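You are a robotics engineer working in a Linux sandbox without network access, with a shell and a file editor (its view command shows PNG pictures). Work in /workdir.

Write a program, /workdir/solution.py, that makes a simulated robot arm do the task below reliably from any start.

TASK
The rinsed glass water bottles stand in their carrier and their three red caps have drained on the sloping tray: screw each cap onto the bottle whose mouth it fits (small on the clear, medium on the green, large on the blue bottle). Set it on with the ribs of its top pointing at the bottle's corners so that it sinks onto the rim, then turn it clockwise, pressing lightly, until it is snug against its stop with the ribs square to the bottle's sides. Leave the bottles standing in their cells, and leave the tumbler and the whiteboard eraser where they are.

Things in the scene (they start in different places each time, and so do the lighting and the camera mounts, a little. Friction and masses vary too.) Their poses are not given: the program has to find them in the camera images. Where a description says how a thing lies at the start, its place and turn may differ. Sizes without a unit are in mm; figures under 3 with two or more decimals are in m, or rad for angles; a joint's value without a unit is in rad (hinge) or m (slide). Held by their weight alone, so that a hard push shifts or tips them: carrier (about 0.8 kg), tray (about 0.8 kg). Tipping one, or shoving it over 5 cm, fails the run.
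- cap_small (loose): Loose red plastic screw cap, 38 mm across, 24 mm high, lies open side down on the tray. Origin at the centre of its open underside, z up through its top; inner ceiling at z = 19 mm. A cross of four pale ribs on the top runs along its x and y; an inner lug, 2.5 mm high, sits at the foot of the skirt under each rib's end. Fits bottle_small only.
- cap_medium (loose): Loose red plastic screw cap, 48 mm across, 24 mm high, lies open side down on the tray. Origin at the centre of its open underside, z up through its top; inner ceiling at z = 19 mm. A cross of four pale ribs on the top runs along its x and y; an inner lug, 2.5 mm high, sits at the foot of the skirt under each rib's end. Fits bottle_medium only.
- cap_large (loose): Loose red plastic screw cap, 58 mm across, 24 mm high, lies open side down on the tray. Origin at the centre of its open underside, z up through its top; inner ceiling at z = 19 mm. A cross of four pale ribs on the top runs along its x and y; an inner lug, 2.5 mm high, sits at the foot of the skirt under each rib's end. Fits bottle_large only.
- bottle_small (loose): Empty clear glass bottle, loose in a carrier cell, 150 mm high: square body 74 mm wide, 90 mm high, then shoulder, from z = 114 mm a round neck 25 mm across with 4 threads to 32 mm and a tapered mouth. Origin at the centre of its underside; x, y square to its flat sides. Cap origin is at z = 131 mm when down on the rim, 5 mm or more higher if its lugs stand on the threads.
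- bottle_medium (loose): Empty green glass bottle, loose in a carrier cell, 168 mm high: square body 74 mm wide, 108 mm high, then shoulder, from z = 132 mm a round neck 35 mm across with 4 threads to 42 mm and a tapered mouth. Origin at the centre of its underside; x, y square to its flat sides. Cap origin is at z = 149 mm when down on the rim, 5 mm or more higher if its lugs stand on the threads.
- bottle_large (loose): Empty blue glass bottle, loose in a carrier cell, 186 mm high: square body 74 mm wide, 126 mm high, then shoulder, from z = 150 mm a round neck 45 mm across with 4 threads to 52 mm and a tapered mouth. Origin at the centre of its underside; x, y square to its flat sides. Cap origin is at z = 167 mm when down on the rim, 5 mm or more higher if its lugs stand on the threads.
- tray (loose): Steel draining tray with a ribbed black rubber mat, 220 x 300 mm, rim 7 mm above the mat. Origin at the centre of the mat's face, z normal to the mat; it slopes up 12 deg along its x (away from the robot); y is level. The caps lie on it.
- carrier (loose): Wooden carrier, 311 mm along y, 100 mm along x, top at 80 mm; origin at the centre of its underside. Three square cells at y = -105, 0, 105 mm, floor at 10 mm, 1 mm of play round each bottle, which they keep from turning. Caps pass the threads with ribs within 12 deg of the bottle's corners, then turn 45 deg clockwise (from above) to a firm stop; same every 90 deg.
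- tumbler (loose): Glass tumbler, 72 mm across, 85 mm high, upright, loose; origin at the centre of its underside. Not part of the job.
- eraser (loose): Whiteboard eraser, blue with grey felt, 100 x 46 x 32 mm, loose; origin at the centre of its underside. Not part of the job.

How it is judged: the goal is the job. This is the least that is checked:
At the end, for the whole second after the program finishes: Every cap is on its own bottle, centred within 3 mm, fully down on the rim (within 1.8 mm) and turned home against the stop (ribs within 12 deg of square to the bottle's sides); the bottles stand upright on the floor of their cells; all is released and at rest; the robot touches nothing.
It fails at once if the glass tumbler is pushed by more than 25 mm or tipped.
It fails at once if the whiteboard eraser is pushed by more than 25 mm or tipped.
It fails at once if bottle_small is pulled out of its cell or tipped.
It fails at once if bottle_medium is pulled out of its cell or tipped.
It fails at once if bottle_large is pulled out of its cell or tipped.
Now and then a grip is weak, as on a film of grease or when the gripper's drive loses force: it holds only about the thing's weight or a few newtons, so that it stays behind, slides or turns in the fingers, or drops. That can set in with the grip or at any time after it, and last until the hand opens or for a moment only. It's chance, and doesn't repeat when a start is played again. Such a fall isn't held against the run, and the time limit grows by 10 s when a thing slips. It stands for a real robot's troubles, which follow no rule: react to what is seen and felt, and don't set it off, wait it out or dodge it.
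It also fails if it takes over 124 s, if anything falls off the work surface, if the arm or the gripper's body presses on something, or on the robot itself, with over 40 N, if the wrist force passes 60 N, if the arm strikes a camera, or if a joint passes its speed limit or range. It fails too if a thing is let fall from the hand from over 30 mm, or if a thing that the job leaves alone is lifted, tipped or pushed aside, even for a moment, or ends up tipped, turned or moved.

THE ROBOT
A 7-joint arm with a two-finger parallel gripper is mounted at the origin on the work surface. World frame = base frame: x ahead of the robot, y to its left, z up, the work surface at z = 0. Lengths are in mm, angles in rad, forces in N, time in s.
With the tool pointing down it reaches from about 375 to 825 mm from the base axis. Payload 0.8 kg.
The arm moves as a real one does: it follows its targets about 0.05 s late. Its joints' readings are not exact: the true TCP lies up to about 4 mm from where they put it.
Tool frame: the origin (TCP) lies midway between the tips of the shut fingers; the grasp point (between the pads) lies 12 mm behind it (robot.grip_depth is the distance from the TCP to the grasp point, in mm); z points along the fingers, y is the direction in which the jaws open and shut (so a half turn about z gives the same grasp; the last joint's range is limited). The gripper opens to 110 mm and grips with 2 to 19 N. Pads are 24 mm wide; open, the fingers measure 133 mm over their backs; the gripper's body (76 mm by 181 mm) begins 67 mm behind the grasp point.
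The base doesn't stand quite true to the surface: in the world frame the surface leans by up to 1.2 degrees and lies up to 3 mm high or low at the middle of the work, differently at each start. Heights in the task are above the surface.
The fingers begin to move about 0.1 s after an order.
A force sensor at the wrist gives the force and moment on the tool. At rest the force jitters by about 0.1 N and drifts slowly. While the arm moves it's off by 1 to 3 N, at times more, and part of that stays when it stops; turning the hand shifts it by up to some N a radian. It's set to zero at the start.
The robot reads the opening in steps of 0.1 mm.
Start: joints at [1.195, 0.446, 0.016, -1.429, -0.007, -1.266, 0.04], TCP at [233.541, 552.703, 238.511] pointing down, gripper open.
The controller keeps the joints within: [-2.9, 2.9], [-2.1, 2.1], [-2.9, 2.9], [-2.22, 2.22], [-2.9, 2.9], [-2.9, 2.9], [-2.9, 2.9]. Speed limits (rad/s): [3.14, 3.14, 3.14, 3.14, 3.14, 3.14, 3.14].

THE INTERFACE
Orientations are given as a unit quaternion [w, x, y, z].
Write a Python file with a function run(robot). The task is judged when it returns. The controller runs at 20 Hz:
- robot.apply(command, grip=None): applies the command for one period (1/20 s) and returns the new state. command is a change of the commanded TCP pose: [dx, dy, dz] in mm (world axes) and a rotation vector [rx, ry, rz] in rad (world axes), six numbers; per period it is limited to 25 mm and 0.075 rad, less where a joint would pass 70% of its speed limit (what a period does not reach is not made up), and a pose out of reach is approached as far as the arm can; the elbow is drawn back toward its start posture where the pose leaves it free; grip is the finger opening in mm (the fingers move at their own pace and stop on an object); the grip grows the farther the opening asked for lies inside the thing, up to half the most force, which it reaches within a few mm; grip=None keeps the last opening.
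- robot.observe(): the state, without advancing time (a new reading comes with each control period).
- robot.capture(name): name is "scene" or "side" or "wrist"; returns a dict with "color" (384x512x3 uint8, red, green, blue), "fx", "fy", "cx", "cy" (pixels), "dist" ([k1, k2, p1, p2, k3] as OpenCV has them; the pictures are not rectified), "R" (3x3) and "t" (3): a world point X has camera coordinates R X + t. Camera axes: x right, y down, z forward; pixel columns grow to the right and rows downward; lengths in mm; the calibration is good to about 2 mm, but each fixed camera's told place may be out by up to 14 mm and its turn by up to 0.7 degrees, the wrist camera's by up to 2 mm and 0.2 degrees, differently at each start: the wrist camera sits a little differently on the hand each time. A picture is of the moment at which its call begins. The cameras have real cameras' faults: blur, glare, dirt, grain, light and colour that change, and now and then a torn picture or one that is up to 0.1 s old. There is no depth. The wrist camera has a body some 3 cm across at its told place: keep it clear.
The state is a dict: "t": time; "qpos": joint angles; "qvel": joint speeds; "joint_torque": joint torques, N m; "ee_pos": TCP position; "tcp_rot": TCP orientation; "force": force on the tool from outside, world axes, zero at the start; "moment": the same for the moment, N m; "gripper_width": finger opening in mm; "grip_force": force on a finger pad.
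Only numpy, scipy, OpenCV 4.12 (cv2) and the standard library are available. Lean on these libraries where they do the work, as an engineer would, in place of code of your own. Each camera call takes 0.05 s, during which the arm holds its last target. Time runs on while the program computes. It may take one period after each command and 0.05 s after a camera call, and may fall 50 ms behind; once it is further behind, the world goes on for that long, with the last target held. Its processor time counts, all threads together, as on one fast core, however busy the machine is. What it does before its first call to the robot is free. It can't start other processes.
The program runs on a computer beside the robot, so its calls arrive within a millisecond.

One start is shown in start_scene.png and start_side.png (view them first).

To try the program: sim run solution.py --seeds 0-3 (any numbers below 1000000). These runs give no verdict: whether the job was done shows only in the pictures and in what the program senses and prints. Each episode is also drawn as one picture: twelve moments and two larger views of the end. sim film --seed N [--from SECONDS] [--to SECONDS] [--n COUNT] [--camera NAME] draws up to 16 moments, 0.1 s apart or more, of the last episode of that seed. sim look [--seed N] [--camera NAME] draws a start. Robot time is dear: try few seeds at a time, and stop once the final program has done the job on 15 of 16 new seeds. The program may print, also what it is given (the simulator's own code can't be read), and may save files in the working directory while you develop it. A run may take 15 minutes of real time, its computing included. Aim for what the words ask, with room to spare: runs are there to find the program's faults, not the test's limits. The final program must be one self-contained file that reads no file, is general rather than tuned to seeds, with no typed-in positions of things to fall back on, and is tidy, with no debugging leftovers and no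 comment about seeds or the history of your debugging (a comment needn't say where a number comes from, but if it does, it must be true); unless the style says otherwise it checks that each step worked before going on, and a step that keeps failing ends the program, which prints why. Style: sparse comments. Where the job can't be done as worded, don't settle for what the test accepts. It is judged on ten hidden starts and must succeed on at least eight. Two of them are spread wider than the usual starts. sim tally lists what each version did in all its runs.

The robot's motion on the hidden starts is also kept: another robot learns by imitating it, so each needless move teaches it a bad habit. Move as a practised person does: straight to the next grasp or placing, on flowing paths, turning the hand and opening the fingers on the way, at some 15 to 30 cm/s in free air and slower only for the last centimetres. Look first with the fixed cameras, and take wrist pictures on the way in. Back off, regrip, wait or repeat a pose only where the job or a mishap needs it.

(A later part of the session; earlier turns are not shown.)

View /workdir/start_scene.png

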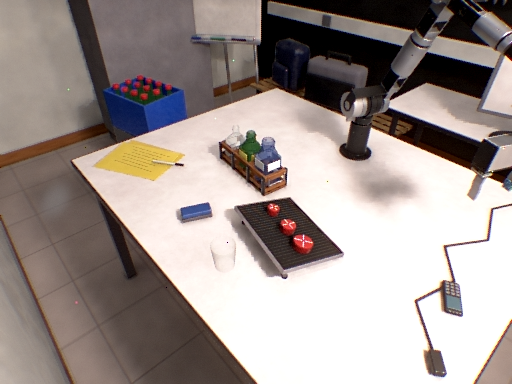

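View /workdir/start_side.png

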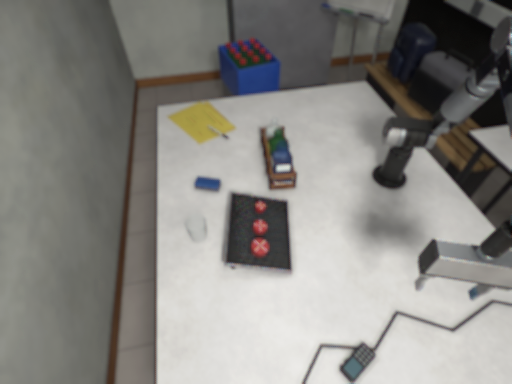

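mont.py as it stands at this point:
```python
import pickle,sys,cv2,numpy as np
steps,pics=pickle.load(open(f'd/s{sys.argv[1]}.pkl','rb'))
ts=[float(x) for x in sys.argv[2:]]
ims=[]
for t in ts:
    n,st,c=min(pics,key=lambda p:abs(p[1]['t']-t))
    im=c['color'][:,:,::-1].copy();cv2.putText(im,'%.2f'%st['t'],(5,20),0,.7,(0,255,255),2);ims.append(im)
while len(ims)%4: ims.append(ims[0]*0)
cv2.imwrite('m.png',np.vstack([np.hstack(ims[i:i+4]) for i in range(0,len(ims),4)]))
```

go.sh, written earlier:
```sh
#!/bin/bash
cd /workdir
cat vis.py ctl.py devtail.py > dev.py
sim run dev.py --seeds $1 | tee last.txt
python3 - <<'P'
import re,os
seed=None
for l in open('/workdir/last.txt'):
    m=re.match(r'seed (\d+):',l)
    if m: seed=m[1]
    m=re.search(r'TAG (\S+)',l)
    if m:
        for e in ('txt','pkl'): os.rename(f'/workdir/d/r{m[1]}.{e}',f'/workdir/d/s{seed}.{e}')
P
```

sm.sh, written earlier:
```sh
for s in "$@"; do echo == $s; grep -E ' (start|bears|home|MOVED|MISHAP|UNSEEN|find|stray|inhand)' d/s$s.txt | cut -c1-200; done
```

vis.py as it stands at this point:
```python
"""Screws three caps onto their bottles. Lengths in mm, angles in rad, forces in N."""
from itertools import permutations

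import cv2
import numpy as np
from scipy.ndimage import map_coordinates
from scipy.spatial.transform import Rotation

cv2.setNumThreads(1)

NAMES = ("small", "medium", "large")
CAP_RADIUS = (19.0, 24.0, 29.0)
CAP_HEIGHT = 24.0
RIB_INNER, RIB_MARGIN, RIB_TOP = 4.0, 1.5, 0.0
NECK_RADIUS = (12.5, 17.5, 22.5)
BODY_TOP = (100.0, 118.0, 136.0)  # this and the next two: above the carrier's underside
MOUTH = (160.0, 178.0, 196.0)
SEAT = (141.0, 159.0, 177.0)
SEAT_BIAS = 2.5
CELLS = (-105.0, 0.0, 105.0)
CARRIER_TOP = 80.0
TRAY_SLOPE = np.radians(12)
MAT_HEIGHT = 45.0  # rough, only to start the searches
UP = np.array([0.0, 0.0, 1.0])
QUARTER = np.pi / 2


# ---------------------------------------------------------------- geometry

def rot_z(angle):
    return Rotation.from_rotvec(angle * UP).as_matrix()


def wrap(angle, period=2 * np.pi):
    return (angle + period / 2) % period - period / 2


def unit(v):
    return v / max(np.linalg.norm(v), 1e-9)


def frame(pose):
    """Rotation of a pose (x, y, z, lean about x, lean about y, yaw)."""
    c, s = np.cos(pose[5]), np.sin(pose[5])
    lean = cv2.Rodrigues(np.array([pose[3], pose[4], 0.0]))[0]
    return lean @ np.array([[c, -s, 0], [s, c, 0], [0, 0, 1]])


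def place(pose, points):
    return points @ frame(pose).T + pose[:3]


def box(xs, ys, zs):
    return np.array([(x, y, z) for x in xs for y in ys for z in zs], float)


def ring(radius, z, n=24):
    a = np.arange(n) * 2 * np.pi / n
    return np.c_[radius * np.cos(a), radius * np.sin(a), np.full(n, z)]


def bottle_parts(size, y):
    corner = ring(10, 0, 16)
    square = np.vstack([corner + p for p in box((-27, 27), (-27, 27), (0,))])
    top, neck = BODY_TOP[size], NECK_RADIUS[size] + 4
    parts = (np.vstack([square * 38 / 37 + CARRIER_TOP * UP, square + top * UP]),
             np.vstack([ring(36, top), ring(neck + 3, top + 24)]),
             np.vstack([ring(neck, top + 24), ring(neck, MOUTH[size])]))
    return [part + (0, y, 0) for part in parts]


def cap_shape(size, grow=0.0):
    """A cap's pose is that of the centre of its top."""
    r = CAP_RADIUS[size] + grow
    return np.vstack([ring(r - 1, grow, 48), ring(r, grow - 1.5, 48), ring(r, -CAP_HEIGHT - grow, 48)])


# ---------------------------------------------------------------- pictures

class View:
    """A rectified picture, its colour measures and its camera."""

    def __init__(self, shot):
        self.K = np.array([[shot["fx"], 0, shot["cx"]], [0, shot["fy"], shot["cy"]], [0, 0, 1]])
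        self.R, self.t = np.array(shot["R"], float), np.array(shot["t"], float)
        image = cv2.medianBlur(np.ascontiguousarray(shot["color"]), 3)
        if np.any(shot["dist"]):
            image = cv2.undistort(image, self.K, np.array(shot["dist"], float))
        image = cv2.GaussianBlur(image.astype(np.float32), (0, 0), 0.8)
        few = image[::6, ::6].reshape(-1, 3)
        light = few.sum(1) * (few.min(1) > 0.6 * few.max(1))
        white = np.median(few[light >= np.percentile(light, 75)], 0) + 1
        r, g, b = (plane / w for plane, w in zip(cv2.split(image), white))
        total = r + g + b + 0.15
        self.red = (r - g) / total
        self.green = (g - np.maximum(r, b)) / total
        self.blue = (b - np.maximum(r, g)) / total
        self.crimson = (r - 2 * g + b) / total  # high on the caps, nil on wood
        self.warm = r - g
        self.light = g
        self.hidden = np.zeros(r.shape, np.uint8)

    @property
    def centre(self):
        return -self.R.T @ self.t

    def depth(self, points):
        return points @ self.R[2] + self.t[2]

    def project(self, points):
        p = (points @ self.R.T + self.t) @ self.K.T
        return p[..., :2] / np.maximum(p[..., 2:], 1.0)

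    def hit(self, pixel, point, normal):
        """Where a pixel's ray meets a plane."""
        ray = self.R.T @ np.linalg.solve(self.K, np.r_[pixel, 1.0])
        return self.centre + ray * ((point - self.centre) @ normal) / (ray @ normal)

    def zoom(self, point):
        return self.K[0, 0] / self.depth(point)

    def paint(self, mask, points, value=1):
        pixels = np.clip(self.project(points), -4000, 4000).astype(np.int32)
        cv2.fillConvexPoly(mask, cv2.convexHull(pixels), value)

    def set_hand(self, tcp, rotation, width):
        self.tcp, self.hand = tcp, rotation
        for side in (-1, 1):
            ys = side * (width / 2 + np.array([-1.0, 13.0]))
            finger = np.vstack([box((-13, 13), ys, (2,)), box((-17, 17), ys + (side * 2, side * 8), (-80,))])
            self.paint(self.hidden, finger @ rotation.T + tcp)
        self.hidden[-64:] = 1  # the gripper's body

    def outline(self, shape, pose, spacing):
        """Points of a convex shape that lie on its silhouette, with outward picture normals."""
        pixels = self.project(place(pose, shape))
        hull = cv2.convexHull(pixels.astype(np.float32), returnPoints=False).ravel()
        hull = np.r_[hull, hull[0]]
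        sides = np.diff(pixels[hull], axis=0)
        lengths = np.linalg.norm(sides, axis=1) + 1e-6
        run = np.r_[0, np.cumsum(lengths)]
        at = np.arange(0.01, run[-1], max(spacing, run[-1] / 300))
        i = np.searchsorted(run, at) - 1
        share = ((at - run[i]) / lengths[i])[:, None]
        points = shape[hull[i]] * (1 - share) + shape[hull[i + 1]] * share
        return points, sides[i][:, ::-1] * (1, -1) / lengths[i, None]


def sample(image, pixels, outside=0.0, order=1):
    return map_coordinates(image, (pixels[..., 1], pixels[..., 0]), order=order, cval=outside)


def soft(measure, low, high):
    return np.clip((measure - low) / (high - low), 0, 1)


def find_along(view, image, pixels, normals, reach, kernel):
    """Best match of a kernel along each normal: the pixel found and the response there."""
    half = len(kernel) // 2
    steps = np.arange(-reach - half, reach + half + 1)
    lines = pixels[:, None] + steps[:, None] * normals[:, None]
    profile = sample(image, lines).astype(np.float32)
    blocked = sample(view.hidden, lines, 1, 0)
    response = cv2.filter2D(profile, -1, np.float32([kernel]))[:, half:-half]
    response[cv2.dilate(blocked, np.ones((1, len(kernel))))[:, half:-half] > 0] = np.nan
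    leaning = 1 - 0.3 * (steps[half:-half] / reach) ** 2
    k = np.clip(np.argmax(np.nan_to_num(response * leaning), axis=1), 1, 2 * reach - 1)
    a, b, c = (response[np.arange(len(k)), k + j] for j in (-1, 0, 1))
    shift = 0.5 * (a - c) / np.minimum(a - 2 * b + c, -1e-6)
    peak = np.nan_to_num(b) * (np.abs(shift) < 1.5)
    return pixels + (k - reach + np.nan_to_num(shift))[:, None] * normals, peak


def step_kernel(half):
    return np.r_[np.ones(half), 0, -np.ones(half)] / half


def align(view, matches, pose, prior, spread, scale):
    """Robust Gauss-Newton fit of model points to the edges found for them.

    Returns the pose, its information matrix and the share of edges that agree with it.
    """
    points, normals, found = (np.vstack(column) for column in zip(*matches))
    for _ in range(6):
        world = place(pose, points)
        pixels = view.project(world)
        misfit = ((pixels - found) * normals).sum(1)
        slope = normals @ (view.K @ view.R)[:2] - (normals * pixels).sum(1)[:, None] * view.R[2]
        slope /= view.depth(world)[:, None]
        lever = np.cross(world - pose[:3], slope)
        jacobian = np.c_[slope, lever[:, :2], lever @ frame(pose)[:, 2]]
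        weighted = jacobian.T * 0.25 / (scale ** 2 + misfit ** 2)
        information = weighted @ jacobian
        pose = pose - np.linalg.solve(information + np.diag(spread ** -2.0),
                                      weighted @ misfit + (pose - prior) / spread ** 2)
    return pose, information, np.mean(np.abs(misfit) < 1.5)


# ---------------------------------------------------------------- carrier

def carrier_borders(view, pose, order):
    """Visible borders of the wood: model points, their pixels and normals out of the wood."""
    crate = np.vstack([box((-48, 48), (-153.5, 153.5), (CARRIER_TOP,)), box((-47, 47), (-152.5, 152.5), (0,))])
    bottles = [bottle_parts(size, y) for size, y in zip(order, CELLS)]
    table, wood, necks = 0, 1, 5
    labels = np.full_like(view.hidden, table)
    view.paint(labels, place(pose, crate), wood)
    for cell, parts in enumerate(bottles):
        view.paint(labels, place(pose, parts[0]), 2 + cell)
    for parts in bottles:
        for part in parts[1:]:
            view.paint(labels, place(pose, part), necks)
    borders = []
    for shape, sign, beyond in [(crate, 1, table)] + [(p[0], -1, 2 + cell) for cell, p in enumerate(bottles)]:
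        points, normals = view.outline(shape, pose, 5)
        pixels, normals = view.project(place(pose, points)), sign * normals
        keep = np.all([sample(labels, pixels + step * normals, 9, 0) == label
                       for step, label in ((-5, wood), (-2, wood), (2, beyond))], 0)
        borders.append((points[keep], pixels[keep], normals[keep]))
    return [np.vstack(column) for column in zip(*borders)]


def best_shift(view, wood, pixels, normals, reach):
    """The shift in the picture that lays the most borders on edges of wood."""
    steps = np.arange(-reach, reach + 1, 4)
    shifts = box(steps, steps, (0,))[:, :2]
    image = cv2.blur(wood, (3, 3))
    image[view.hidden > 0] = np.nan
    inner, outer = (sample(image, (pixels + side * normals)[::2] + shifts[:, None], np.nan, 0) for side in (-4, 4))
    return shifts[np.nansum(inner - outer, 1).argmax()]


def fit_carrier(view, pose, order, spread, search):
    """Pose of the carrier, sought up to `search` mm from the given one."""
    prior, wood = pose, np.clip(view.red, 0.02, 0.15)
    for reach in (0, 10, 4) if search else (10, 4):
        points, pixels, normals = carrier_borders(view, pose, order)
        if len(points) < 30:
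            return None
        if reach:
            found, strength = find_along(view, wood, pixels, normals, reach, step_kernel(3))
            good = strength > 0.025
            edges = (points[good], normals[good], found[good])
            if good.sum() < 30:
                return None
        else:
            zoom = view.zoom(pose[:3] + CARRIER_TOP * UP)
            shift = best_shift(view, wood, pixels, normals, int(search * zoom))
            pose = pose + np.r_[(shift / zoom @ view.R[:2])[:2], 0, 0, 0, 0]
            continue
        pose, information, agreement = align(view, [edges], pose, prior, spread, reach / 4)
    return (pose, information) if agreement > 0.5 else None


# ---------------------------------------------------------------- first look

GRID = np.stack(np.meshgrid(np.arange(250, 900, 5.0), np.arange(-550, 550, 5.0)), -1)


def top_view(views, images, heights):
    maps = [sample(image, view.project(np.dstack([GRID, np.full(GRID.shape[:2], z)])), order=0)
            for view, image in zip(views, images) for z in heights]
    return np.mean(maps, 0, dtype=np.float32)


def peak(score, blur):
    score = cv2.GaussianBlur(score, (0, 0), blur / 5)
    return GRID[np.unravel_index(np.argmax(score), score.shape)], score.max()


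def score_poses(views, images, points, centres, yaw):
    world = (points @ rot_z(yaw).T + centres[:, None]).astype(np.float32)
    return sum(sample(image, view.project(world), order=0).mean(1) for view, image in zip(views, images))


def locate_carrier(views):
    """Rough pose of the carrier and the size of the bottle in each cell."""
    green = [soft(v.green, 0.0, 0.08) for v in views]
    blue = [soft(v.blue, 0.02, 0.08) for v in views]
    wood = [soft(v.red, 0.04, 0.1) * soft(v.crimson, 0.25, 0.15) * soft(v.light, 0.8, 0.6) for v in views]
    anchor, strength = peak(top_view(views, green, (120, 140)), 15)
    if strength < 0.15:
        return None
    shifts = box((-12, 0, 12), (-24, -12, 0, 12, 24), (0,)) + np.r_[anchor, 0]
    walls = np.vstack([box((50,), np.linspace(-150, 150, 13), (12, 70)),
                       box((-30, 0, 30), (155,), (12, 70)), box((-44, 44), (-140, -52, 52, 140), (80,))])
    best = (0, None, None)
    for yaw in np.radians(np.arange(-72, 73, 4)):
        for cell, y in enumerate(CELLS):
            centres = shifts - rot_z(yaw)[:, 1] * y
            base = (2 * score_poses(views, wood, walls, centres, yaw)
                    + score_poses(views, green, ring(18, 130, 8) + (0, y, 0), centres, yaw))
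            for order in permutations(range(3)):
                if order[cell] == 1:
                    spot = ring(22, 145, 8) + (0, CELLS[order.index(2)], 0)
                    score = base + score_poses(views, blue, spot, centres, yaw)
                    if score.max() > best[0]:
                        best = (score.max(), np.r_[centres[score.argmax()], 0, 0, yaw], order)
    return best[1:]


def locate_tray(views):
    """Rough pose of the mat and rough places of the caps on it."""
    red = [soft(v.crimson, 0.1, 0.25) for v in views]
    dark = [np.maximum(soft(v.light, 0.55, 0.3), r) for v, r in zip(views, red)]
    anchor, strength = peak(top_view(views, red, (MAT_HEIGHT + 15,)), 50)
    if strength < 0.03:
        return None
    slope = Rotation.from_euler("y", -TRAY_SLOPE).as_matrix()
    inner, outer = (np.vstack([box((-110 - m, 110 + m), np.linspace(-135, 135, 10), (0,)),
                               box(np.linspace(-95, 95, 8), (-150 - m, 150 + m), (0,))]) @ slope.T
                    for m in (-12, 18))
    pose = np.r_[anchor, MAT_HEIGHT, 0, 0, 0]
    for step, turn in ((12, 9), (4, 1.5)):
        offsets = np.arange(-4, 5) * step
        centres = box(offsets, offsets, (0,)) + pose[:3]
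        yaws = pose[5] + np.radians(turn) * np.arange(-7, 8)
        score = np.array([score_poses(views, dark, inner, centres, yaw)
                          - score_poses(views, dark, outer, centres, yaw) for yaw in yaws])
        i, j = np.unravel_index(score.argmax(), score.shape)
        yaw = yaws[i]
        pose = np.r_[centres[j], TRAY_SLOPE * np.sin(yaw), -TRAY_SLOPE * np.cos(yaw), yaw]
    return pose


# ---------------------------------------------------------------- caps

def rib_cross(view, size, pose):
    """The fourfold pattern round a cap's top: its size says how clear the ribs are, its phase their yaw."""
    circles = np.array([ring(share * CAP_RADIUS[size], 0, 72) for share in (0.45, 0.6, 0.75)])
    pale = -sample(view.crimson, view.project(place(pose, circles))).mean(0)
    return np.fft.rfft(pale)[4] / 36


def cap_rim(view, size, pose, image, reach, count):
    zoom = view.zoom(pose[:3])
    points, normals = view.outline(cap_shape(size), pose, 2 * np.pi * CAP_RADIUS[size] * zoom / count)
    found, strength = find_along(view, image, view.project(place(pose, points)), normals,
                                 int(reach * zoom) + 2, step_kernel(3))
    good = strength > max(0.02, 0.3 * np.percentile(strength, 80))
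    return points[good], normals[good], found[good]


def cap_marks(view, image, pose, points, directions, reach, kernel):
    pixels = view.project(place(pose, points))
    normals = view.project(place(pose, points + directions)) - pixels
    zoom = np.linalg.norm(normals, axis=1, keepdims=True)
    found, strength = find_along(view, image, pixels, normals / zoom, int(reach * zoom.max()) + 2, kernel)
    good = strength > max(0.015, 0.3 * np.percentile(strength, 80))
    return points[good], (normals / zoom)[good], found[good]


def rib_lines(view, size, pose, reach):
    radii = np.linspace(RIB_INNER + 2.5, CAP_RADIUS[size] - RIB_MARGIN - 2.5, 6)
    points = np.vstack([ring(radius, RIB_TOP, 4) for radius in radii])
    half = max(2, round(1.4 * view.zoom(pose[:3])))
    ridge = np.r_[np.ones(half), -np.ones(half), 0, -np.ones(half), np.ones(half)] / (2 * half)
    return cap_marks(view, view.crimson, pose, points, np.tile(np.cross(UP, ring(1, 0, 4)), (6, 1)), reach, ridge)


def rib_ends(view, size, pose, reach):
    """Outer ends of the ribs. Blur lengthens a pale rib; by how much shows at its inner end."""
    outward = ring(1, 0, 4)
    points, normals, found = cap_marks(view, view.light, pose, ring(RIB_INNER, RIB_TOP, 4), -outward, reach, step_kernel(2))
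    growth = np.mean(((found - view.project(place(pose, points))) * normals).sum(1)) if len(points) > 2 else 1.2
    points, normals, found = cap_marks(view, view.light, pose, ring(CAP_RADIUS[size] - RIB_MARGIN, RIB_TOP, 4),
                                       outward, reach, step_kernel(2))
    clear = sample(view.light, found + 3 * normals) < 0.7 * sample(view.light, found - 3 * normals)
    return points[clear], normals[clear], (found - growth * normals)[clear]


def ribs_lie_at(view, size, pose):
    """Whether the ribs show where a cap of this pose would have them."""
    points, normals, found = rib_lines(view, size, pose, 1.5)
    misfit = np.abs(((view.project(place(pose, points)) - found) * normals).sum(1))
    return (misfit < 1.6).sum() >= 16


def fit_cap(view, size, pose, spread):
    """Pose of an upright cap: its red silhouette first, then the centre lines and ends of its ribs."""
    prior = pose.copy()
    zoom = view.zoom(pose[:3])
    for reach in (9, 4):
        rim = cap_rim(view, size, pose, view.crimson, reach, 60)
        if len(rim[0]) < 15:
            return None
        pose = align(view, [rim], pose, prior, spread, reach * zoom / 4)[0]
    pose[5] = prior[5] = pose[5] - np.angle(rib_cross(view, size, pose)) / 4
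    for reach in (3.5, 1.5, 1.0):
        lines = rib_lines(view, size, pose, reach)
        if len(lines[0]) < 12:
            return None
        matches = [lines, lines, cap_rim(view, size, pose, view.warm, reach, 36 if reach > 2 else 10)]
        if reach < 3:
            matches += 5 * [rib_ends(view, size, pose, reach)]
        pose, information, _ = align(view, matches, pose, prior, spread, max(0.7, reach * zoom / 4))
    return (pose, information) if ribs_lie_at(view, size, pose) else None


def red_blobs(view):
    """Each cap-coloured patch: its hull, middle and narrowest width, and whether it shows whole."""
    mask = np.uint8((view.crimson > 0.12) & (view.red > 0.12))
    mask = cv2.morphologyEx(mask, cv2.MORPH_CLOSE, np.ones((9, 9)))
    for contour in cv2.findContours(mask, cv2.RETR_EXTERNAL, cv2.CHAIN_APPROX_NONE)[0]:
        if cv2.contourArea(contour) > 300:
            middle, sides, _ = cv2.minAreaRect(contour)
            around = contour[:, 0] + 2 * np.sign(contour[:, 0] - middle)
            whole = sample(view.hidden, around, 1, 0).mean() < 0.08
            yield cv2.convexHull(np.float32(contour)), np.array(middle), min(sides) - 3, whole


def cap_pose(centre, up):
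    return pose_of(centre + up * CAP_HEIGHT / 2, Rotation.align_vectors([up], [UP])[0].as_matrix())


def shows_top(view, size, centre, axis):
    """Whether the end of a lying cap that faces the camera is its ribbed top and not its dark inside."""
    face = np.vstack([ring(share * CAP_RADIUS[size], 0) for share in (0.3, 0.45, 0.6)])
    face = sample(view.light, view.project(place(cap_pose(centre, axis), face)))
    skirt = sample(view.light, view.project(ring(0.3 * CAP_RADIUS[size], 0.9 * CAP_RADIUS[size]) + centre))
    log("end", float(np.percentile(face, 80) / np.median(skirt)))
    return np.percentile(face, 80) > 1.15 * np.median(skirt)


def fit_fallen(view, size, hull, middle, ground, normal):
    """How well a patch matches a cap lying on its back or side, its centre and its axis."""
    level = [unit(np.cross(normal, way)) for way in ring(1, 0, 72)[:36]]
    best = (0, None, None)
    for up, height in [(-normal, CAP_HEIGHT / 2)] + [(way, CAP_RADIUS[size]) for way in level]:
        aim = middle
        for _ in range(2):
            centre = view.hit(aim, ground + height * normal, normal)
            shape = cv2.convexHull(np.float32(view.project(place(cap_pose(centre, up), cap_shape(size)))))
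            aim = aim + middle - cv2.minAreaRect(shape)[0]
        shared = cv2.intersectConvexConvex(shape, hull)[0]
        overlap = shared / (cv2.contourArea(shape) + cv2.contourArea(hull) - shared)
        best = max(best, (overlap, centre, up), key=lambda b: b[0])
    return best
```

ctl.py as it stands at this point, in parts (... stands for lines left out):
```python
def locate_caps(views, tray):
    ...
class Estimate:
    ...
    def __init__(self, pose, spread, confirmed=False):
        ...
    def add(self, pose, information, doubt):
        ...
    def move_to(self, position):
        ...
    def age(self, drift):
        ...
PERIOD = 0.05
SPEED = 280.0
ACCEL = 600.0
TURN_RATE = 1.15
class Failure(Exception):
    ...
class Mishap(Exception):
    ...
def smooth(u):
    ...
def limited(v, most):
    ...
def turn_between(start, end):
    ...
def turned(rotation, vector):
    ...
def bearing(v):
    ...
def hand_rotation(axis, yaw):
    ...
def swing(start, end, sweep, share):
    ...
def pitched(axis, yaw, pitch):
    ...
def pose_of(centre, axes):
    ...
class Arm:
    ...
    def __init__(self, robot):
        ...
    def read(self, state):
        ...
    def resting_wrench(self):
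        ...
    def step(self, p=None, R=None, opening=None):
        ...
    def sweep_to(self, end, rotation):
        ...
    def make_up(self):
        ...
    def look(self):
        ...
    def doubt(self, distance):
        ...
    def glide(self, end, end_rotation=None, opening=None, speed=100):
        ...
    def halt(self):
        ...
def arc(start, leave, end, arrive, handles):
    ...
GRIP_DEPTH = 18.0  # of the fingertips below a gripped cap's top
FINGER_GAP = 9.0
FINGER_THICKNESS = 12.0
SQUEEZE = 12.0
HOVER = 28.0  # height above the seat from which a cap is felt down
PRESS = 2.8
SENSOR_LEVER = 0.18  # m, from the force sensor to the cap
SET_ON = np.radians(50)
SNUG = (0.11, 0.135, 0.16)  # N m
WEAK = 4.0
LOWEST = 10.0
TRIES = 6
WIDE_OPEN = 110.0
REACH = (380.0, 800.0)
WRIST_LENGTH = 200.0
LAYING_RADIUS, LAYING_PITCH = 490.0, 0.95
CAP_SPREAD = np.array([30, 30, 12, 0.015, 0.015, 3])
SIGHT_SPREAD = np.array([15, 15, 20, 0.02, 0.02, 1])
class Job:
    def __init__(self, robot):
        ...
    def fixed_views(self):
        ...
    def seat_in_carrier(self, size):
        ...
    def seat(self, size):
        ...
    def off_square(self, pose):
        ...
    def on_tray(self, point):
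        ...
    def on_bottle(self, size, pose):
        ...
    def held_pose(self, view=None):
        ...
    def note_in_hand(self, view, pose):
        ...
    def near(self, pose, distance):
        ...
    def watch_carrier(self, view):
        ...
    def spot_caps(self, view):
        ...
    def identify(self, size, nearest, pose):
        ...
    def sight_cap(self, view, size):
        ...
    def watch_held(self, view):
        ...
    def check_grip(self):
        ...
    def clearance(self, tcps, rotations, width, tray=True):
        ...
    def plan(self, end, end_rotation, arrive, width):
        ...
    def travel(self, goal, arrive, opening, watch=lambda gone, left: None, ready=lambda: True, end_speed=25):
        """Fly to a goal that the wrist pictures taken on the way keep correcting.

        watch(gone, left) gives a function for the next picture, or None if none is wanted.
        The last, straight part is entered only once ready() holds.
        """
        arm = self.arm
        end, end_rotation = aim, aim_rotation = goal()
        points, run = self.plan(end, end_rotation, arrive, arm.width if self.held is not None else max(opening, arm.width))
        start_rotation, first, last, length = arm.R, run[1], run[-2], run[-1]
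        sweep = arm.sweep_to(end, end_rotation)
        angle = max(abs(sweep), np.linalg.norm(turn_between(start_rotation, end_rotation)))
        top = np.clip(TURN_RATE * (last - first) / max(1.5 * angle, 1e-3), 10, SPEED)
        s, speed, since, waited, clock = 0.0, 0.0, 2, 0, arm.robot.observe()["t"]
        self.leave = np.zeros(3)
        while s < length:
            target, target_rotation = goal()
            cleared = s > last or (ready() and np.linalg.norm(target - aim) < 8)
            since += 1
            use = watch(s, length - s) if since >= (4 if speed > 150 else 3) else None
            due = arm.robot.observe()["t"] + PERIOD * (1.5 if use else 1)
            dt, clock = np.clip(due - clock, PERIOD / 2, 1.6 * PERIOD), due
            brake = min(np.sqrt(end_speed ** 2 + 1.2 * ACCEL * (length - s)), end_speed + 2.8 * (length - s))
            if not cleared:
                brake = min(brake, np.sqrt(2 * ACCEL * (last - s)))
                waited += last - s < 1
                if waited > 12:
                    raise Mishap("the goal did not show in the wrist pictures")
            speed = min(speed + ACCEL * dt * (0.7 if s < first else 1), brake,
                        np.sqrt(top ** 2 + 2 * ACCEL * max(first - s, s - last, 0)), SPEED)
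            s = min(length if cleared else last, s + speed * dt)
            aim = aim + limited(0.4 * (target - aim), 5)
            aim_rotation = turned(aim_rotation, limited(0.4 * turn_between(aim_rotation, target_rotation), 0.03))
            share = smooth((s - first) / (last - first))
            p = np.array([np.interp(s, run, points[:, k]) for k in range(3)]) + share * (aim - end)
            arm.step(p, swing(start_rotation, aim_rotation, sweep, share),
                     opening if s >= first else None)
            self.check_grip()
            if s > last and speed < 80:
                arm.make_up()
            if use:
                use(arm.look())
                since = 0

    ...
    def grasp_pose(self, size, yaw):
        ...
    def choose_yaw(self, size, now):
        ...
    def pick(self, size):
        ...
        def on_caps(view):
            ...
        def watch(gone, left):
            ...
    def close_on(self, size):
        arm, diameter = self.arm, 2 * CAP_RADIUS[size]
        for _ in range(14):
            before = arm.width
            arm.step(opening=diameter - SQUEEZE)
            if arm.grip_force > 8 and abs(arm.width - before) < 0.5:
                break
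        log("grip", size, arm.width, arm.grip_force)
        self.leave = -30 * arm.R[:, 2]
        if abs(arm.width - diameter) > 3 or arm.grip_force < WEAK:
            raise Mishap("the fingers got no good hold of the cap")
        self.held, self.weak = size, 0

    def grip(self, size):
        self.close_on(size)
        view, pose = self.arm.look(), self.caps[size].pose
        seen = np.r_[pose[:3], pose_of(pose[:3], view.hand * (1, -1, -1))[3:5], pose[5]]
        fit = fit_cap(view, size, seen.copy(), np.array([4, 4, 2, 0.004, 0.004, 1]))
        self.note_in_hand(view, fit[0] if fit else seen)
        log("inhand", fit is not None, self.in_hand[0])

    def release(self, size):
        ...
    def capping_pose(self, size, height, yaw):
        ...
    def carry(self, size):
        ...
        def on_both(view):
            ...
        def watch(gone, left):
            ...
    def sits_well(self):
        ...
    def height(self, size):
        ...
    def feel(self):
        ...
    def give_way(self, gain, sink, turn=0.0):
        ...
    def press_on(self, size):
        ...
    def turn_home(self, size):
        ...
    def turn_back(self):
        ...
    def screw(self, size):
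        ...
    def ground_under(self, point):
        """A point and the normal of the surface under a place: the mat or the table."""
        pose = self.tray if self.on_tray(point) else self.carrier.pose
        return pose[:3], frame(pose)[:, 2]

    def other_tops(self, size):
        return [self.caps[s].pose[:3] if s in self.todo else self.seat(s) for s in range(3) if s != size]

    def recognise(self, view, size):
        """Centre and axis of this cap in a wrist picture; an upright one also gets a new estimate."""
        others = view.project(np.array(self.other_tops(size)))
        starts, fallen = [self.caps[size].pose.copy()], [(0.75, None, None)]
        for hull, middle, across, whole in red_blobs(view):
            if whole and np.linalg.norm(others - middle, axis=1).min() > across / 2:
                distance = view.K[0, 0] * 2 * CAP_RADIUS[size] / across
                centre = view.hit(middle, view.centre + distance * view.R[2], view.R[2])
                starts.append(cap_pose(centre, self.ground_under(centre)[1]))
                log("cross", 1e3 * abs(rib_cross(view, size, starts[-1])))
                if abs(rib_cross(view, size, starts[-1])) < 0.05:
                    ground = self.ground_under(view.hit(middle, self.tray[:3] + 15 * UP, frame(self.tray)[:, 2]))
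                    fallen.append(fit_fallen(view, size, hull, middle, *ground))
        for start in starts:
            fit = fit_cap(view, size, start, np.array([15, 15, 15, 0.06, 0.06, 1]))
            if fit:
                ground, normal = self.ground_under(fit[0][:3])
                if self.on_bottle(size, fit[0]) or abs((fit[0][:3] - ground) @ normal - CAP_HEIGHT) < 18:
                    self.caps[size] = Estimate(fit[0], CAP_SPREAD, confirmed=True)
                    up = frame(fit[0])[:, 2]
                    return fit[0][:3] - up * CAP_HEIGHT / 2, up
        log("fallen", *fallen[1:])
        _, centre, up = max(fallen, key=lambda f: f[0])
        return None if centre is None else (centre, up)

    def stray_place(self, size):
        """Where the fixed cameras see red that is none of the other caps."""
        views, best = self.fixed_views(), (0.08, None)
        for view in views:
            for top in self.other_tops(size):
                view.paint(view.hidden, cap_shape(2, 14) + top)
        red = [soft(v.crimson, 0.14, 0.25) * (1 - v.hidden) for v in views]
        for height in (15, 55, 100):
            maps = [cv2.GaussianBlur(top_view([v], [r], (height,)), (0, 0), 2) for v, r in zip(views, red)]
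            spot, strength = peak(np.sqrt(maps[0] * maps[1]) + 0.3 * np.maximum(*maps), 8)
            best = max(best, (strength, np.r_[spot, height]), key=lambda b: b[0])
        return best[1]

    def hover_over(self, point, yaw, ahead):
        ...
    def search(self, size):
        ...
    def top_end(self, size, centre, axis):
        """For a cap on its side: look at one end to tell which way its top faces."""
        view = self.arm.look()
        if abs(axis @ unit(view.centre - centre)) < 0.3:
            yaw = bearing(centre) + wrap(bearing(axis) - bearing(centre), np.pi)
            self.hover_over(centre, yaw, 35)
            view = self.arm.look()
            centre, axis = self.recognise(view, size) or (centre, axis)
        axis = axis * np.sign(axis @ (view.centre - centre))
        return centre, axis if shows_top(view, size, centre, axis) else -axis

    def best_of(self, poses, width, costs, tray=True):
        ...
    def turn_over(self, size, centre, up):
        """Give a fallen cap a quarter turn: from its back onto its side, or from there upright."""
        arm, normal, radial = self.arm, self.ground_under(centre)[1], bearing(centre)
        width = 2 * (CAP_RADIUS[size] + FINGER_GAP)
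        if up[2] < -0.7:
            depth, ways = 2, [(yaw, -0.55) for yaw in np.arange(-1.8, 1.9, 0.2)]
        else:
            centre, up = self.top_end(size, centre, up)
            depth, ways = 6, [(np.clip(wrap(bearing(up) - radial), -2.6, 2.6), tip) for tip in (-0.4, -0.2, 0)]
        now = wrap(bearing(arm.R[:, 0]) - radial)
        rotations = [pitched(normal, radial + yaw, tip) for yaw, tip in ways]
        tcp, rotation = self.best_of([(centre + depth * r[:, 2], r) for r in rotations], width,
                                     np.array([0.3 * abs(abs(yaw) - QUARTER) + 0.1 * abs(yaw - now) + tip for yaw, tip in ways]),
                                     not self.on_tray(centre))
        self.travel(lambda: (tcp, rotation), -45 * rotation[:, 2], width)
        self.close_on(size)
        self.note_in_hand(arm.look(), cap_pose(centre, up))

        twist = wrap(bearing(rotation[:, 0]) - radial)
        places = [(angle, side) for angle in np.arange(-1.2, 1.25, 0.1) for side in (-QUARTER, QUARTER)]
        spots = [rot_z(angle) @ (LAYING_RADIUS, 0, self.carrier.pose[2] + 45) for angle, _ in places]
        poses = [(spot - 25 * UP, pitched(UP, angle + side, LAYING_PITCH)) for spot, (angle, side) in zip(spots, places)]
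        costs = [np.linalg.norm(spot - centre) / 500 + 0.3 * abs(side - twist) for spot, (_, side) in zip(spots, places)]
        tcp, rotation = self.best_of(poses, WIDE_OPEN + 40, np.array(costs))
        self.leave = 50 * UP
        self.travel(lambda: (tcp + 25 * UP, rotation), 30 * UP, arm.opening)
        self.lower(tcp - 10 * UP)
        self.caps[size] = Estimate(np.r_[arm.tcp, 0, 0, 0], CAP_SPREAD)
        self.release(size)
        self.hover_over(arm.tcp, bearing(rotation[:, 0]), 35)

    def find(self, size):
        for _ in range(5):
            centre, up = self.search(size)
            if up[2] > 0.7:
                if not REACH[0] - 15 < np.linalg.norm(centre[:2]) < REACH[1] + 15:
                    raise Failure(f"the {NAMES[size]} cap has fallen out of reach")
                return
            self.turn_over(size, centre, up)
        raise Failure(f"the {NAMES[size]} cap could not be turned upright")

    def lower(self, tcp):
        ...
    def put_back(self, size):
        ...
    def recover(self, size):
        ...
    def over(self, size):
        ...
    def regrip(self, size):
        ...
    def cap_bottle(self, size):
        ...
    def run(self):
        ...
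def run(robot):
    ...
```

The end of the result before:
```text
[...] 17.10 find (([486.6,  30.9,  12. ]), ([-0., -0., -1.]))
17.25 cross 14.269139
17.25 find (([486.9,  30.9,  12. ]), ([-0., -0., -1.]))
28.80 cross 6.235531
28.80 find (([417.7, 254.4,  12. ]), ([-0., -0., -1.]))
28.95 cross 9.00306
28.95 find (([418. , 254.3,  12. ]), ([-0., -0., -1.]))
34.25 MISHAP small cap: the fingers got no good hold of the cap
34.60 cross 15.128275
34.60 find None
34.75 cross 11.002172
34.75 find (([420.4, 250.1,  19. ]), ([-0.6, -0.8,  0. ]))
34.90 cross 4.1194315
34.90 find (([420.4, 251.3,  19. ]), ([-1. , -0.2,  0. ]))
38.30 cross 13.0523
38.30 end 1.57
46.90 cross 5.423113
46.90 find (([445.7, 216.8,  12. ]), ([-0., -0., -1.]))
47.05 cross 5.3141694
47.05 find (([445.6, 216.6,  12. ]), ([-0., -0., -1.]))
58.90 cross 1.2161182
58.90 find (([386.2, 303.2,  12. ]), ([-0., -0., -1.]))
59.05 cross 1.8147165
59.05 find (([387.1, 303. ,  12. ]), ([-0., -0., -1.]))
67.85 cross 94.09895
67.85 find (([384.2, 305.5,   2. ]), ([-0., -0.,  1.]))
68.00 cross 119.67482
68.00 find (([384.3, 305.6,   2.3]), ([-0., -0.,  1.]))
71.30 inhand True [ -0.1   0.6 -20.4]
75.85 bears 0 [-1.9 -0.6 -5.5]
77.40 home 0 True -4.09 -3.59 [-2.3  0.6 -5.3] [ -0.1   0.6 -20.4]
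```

```bash
cd /workdir; python3 mont.py 14 7 17.1 28.8 34.7 38.3 46.9 58.9 67.8; cp m.png a.png;python3 mont.py 12 6.3 8.8 11.3 9.2;  python3 -c "
import cv2,numpy as np
cv2.imwrite('m.png',np.vstack([cv2.imread(f) for f in ('a.png','m.png')]))"; grep -E "fallen|grip" d/s14.txt | cut -c1-150; awk '$1>70.5 && $1<76.2' d/s14.txt | grep carrier | cut -c1-200
```

View /workdir/m.png

```text
4.40 grip 0 37.40 9.50
6.80 fallen
6.95 fallen (0.9178226365844822, array([474.2, 136.3,  12. ]), array([-0., -0., -1.]))
7.10 fallen (0.9210405195819902, array([474.5, 136.2,  12. ]), array([-0., -0., -1.]))
10.70 grip 0 36.19 9.50
17.10 fallen (0.8729716291869241, array([486.6,  30.9,  12. ]), array([-0., -0., -1.]))
17.25 fallen (0.8697763120052948, array([486.9,  30.9,  12. ]), array([-0., -0., -1.]))
22.55 grip 0 35.86 9.50
28.80 fallen (0.8811709473196613, array([417.7, 254.4,  12. ]), array([-0., -0., -1.]))
28.95 fallen (0.8925235562968281, array([418. , 254.3,  12. ]), array([-0., -0., -1.]))
34.25 grip 0 34.43 9.25
34.60 fallen (0.7424362010964396, array([420.5, 248.4,  19. ]), array([-0.6, -0.8,  0. ]))
34.75 fallen (0.7594877795157421, array([420.4, 250.1,  19. ]), array([-0.6, -0.8,  0. ]))
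34.90 fallen (0.763763964443611, array([420.4, 251.3,  19. ]), array([-1. , -0.2,  0. ]))
38.30 fallen (0.9249459761218742, array([411. , 239.2,  12. ]), array([-0., -0., -1.]))
39.85 grip 0 36.08 9.53
46.90 fallen (0.9238006136661051, array([445.7, 216.8,  12. ]), array([-0., -0., -1.]))
47.05 fallen (0.9191549608262705, array([445.6, 216.6,  12. ]), array([-0., -0., -1.]))
52.50 grip 0 35.75 9.59
58.90 fallen (0.8127587256109808, array([386.2, 303.2,  12. ]), array([-0., -0., -1.]))
59.05 fallen (0.7884725411611475, array([387.1, 303. ,  12. ]), array([-0., -0., -1.]))
60.85 grip 0 36.19 9.50
71.25 grip 0 37.29 9.50
72.30 carrier [613. 293.   0.   0.   0.   8.] None (array([598.4, 397. , 167.5]), None)
72.55 carrier [617.4 288.3  -1.4   0.   -0.1   8. ] [616.3 287.7  -3.1   0.2  -0.9   8. ] (array([602.4, 392.2, 166.1]), array([598.9, 391.3, 164.4]))
72.80 carrier [616.  288.9   0.2   0.1  -0.1   8.2] [613.1 288.7   2.4   0.3   0.1   8.3] (array([600.8, 392.6, 167.8]), array([598.3, 391.6, 170.5]))
73.00 carrier [616.1 288.8   0.7   0.1  -0.2   8.2] [615.6 288.6   1.8   0.3  -0.8   8.3] (array([600.3, 392.4, 168.3]), array([598.1, 391.7, 169.5]))
73.20 carrier [614.6 288.5   1.4   0.1  -0.4   8.4] [614.2 288.6   3.6   0.2  -0.8   8.4] (array([598.1, 392. , 169. ]), array([596.6, 391.8, 171.3]))
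73.40 carrier [614.4 288.5   1.9   0.2  -0.5   8.4] [614.3 288.5   3.4   0.2  -0.9   8.4] (array([597.5, 391.9, 169.5]), array([596.5, 391.9, 170.9]))
```

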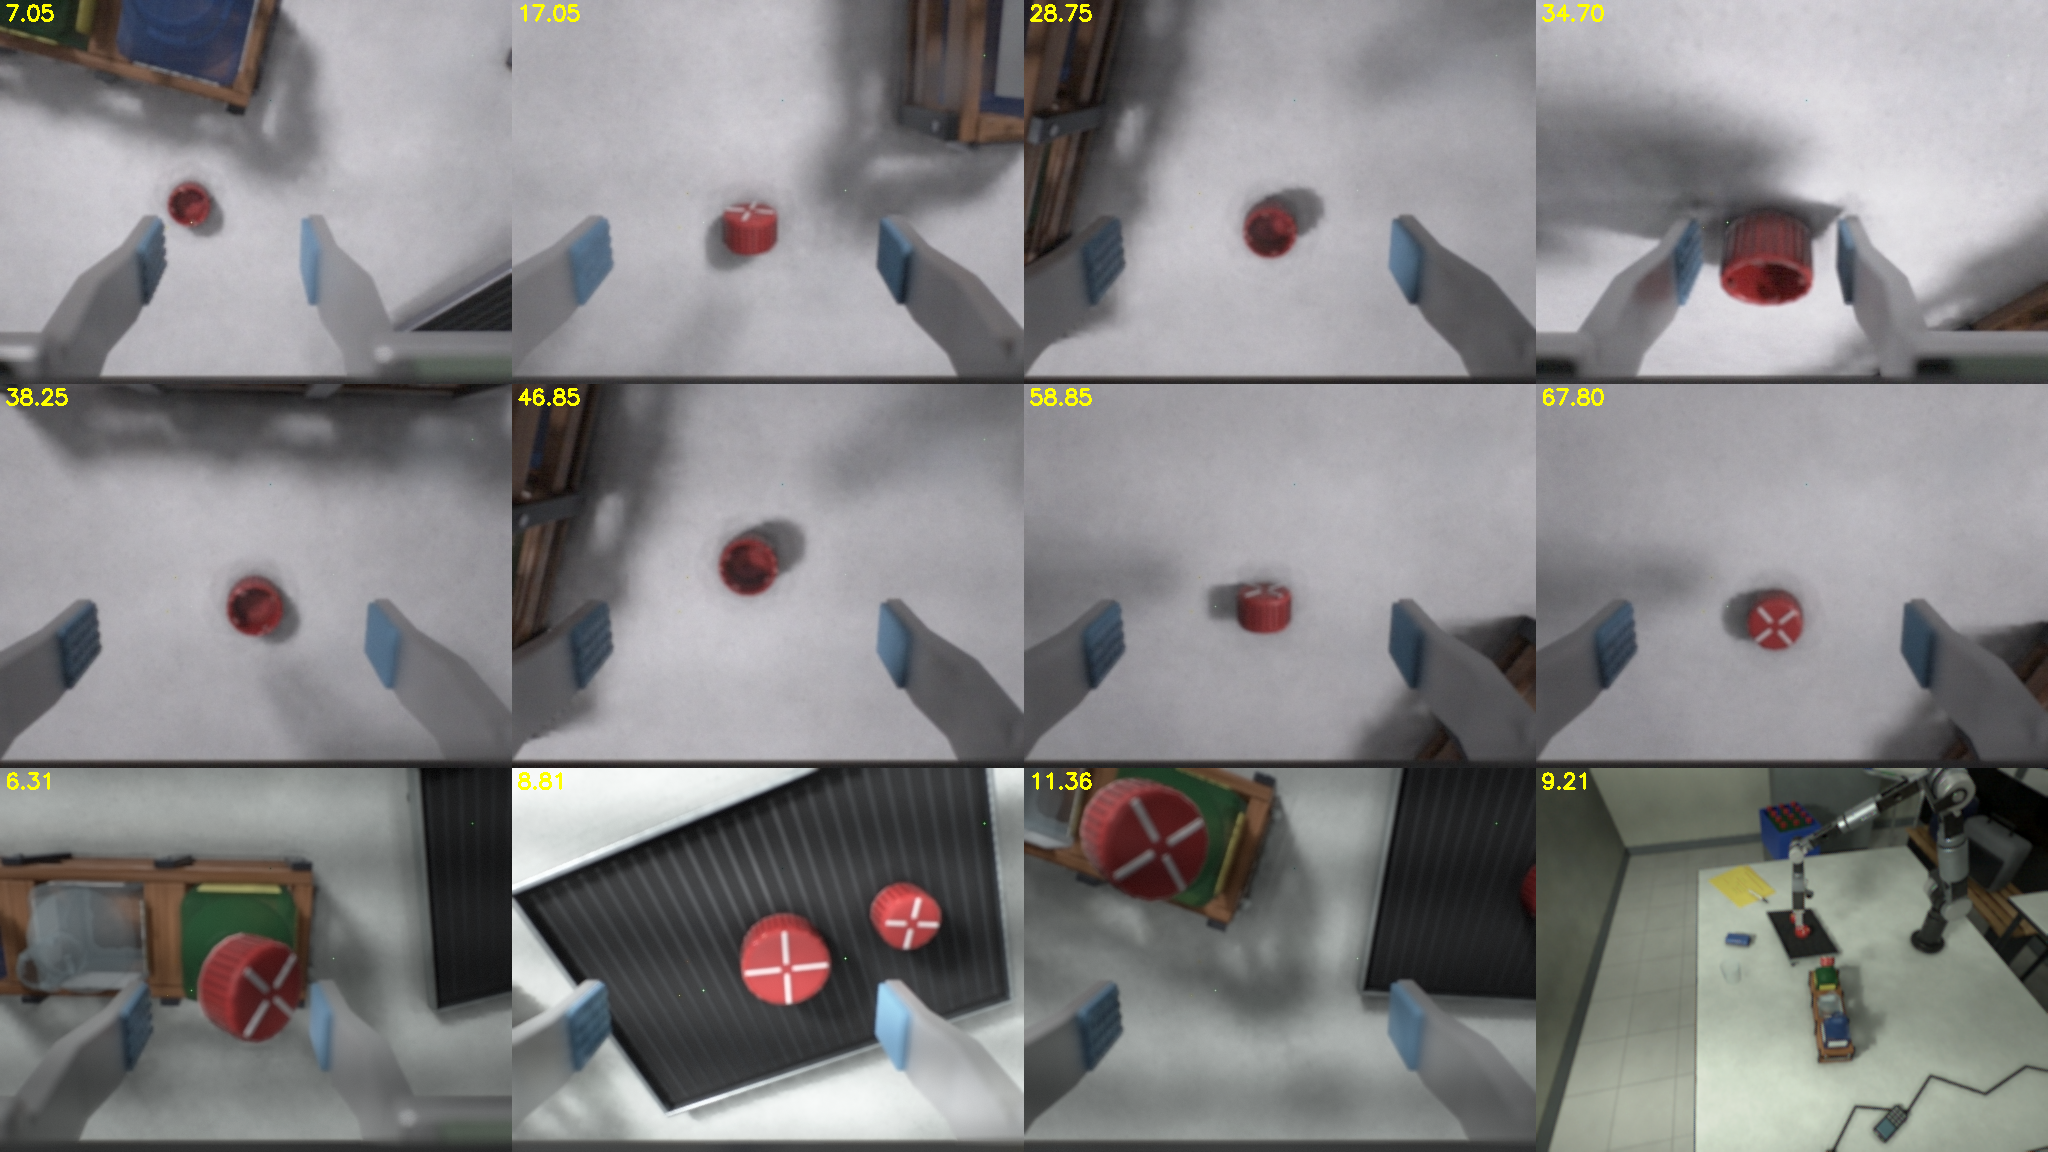

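```bash
cd /workdir; python3 - <<'E'
s=open('vis.py').read()
def sub(a,b,new):
    global s
    i=s.index(a);j=s.index(b,i) if b else len(s);s=s[:i]+new+s[j:]
def rep(a,b):
    global s
    assert a in s,a
    s=s.replace(a,b)
rep("""    best = (0, None, None)
    for up, height in [(-normal, CAP_HEIGHT / 2)] + [(way, CAP_RADIUS[size]) for way in level]:
""","""    lies = [(way, CAP_RADIUS[size]) for way in level]
    inside = np.zeros_like(view.hidden)
    cv2.fillConvexPoly(inside, np.int32(middle + 0.9 * (hull - middle)), 1)
    green = view.light[inside > 0]
    pale = (green > 1.5 * np.median(green)) & (view.crimson[inside > 0] < 0.12)
    log("pale", float(100 * pale.mean()))
    if pale.mean() < 0.03:  # no ribs show
        lies.append((-normal, CAP_HEIGHT / 2))
    hull = np.float32(middle + 1.05 * (hull - middle))
    best = (0, None, None)
    for up, height in lies:
""")
open('vis.py','w').write(s)
s=open('ctl.py').read()
sub("    def recognise(self","    def stray_place",'''    def fit_upright(self, view, size, start):
        """Pose of a cap that lies on the mat or the table or, perhaps askew, on a bottle."""
        high = start[2] > self.carrier.pose[2] + BODY_TOP[0] and self.near(self.carrier.pose, 260, start)
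        for lean in np.vstack([np.zeros(3), ring(0.45, 0, 6)])[:7 if high else 1]:
            leaning = start + np.r_[0, 0, 0, lean]
            fit = fit_cap(view, size, leaning, np.array([15, 15, 15, 0.1, 0.1, 1]))
            if fit:
                ground, normal = self.ground_under(fit[0][:3])
                if high or abs((fit[0][:3] - ground) @ normal - CAP_HEIGHT) < 20:
                    return fit[0]
        return None

    def recognise(self, view, size):
        """Centre and axis of this cap in a wrist picture; an upright one also gets a new estimate."""
        others = view.project(np.array(self.other_tops(size)))
        starts, fallen = [self.caps[size].pose.copy()], [(0.75, None, None)]
        for hull, middle, across, whole in red_blobs(view):
            if whole and np.linalg.norm(others - middle, axis=1).min() > across / 2:
                distance = view.K[0, 0] * 2 * CAP_RADIUS[size] / across
                centre = view.hit(middle, view.centre + distance * view.R[2], view.R[2])
                starts.append(cap_pose(centre, self.ground_under(centre)[1]))
                log("cross", 1e3 * abs(rib_cross(view, size, starts[-1])))
                if distance > 190 and abs(rib_cross(view, size, starts[-1])) < 0.05:
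                    ground = self.ground_under(view.hit(middle, self.tray[:3] + 15 * UP, frame(self.tray)[:, 2]))
                    fallen.append(fit_fallen(view, size, hull, middle, *ground))
        for start in starts:
            pose = self.fit_upright(view, size, start)
            if pose is not None:
                self.caps[size] = Estimate(pose, CAP_SPREAD, confirmed=True)
                up = frame(pose)[:, 2]
                return pose[:3] - up * CAP_HEIGHT / 2, up
        log("fallen", *fallen[1:])
        _, centre, up = max(fallen, key=lambda f: f[0])
        return None if centre is None else (centre, up)

''')
rep(" and self.near(self.carrier.pose, 260, start)"," and np.linalg.norm((start - self.carrier.pose)[:2]) < 140")
rep("cap_shape(2, 14) + top","cap_shape(2, 20) + top");rep("(15, 55, 100)","(15, 55, 110, 175)")
rep("""        axis = axis * np.sign(axis @ (view.centre - centre))
""","""        if abs(axis[2]) > 0.7:
            return centre, axis
        axis = axis * np.sign(axis @ (view.centre - centre))
""")
rep("""        if up[2] < -0.7:
            depth, ways = 2,""","""        on_back = up[2] < 0.7 * UP[2] * -1
        if on_back:
            depth, ways = -4,""".replace("0.7 * UP[2] * -1","-0.7"))
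rep("""            centre, up = self.top_end(size, centre, up)
            depth""","""            depth""")
rep("""        self.close_on(size)
        self.note_in_hand(arm.look(), cap_pose(centre, up))
""","""        if on_back:
            self.lower(tcp - 20 * normal)
            arm.glide(arm.tcp + 2 * normal)
        self.close_on(size)
        self.note_in_hand(arm.look(), cap_pose(arm.tcp - 6 * arm.rotation[:, 2], up))
""")
rep("""            if up[2] > 0.7:
                if not REACH[0] - 15""","""            if abs(up[2]) < 0.7:
                centre, up = self.top_end(size, centre, up)
            if up[2] > 0.7:
                if not REACH[0] - 50""")
rep("        self.leave = -30 * arm.R[:, 2]\n","        self.leave = 30 * UP\n")
rep("        self.leave = 50 * UP\n","        self.leave = 50 * UP\n")
rep("self.lower(tcp - 10 * UP)","self.lower(tcp - 20 * UP)")
rep("        self.leave = np.zeros(3)\n        while s < length:","        self.leave, unloaded = np.zeros(3), arm.resting_wrench()\n        while s < length:")
rep("""            if s > last and speed < 80:""","""            if s > first and np.linalg.norm((arm.wrench - unloaded)[:3]) > BUMP:
                arm.glide(arm.tcp + 15 * UP)
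                raise Mishap("the hand ran into something")
            if s > last and speed < 80:""")
rep("WEAK = 4.0","WEAK = 4.0\nBUMP = 20.0")
open('ctl.py','w').write(s)
E
sed -i 's/(cross|/(pale|/' sm.sh
./go.sh 12,14,15,16 | grep -v -E 'TAG|printed'; sh sm.sh 12 14 15 16 | sed 's/array//g;s/np.float64//g'
```

```text
seed 12: ran (14.37 s, 0.12 s of it while the program computed)
  peaks (forces smoothed over 0.04 s; joint_speed as a share of its limit): {'wrist_N': 6.91, 'joint_speed': 0.6}
    drop at [493.   25.5 168.3] [ -9.  198.5 150.9]
    5.3 s, medium cap: the cap slipped out of the fingers
    Stopped: the medium cap has fallen and is not to be found
seed 14: ran (10.9 s, 0.05 s of it while the program computed)
  peaks (forces smoothed over 0.04 s; joint_speed as a share of its limit): {'wrist_N': 3.79, 'joint_speed': 0.34}
    drop at [522.9   5.  194.5] [ 52.8 260.5 107. ]
    6.2 s, small cap: the cap slipped out of the fingers
    Stopped: a fallen cap lies where the hand cannot get at it
seed 15: ran (13.22 s, 0.07 s of it while the program computed)
  peaks (forces smoothed over 0.04 s; joint_speed as a share of its limit): {'wrist_N': 3.92, 'joint_speed': 0.31}
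    drop at [604.4 159.1 192.9] [ -76.2 -256.7   88.5]
    4.8 s, medium cap: the cap slipped out of the fingers
    Stopped: the medium cap has fallen and is not to be found
seed 16: ran (15.05 s)
  peaks (forces smoothed over 0.04 s; joint_speed as a share of its limit): {'wrist_N': 3.69, 'joint_speed': 0.67}
    drop at [471.   46.2 199.7] [-43.9 224.7 106.8]
    5.7 s, small cap: the cap slipped out of the fingers
    Stopped: the small cap has fallen and is not to be found
seed 12 drawn, picture: /workdir/pics/film_43_12.png
seed 14 drawn, picture: /workdir/pics/film_43_14.png
seed 15 drawn, picture: /workdir/pics/film_43_15.png
seed 16 drawn, picture: /workdir/pics/film_43_16.png
4 run
== 12
0.27 start (1, 0, 2) [502.6 277.    0.    0.    0.   -8. ] [ 520.  -124.    45.     1.9  -11.9    9. ] [ 531.  -191.7   69.6] [511.  -26.7  70.9] [ 521.  -101.7   70.5]
3.97 inhand True [  0.4   0.1 -16.3]
5.22 UNSEEN
5.27 MISHAP medium cap: the cap slipped out of the fingers
5.82 pale 12.24
5.82 find None
5.97 pale 12.51
5.97 find None
6.07 stray [ 520. -550.  175.]
9.77 find None
9.92 find None
10.07 find None
10.17 stray [ 515. -550.  175.]
10.77 find None
10.92 find None
11.07 find None
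11.17 stray [ 510. -550.  175.]
11.77 find None
11.92 find None
12.07 find None
12.17 stray [ 520. -540.  175.]
12.97 find None
== 14
0.20 start (2, 1, 0) [613. 293.   0.   0.   0.   8.] [ 472.  -258.    45.    -5.2  -10.8  -25.5] [ 504.1 -187.1   69.2] [ 429.1 -337.1   68.5] [ 464.1 -267.1   68.8]
4.45 inhand True [ -0.4   0.6 -18.8]
6.15 MISHAP small cap: the cap slipped out of the fingers
6.80 pale 0.00
6.80 find (([513.4, 146.8,  19. ]), ([-0.4,  0.9,  0. ]))
6.95 pale 0.00
6.95 find (([512.4, 146.4,  19. ]), ([-0.4,  0.9,  0. ]))
9.60 pale 9.36
9.60 end 1.07
== 15
0.23 start (1, 0, 2) [ 474.8 -234.3    0.     0.     0.   -12. ] [626.  232.   45.   -2.5 -11.7 -12. ] [613.9 159.4  70.2] [648.9 319.4  70.4] [628.9 234.4  70. ]
3.27 inhand True [ -0.1  -1.6 -16.9]
4.78 MISHAP medium cap: the cap slipped out of the fingers
5.42 find None
5.58 find None
5.67 stray [ 505. -550.  175.]
9.12 find None
9.28 find None
9.43 find None
9.53 stray [ 505. -550.  175.]
10.03 find None
10.18 find None
10.32 find None
10.43 stray [ 505. -550.  175.]
10.93 find None
11.07 find None
11.22 find None
11.32 stray [ 505. -550.  175.]
11.82 find None
== 16
0.15 start (0, 2, 1) [475.7 205.3   0.    0.    0.   -4. ] [ 567.  -119.    45.     6.   -10.4   30. ] [525.7 -59.4  68.3] [ 600.7 -209.4   66.1] [ 560.7 -139.4   66.2]
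4.15 inhand True [  0.1  -0.2 -17. ]
5.60 UNSEEN
5.65 MISHAP small cap: the cap slipped out of the fingers
6.10 find None
6.25 find None
6.35 stray [ 525. -550.  175.]
9.95 find None
10.10 find None
10.25 find None
10.35 stray [ 530. -530.  175.]
11.25 find None
11.40 find None
11.55 find None
11.65 stray [ 530. -550.  175.]
12.55 find None
12.70 find None
12.85 find None
12.95 stray [ 540. -550.  175.]
13.65 find None
```

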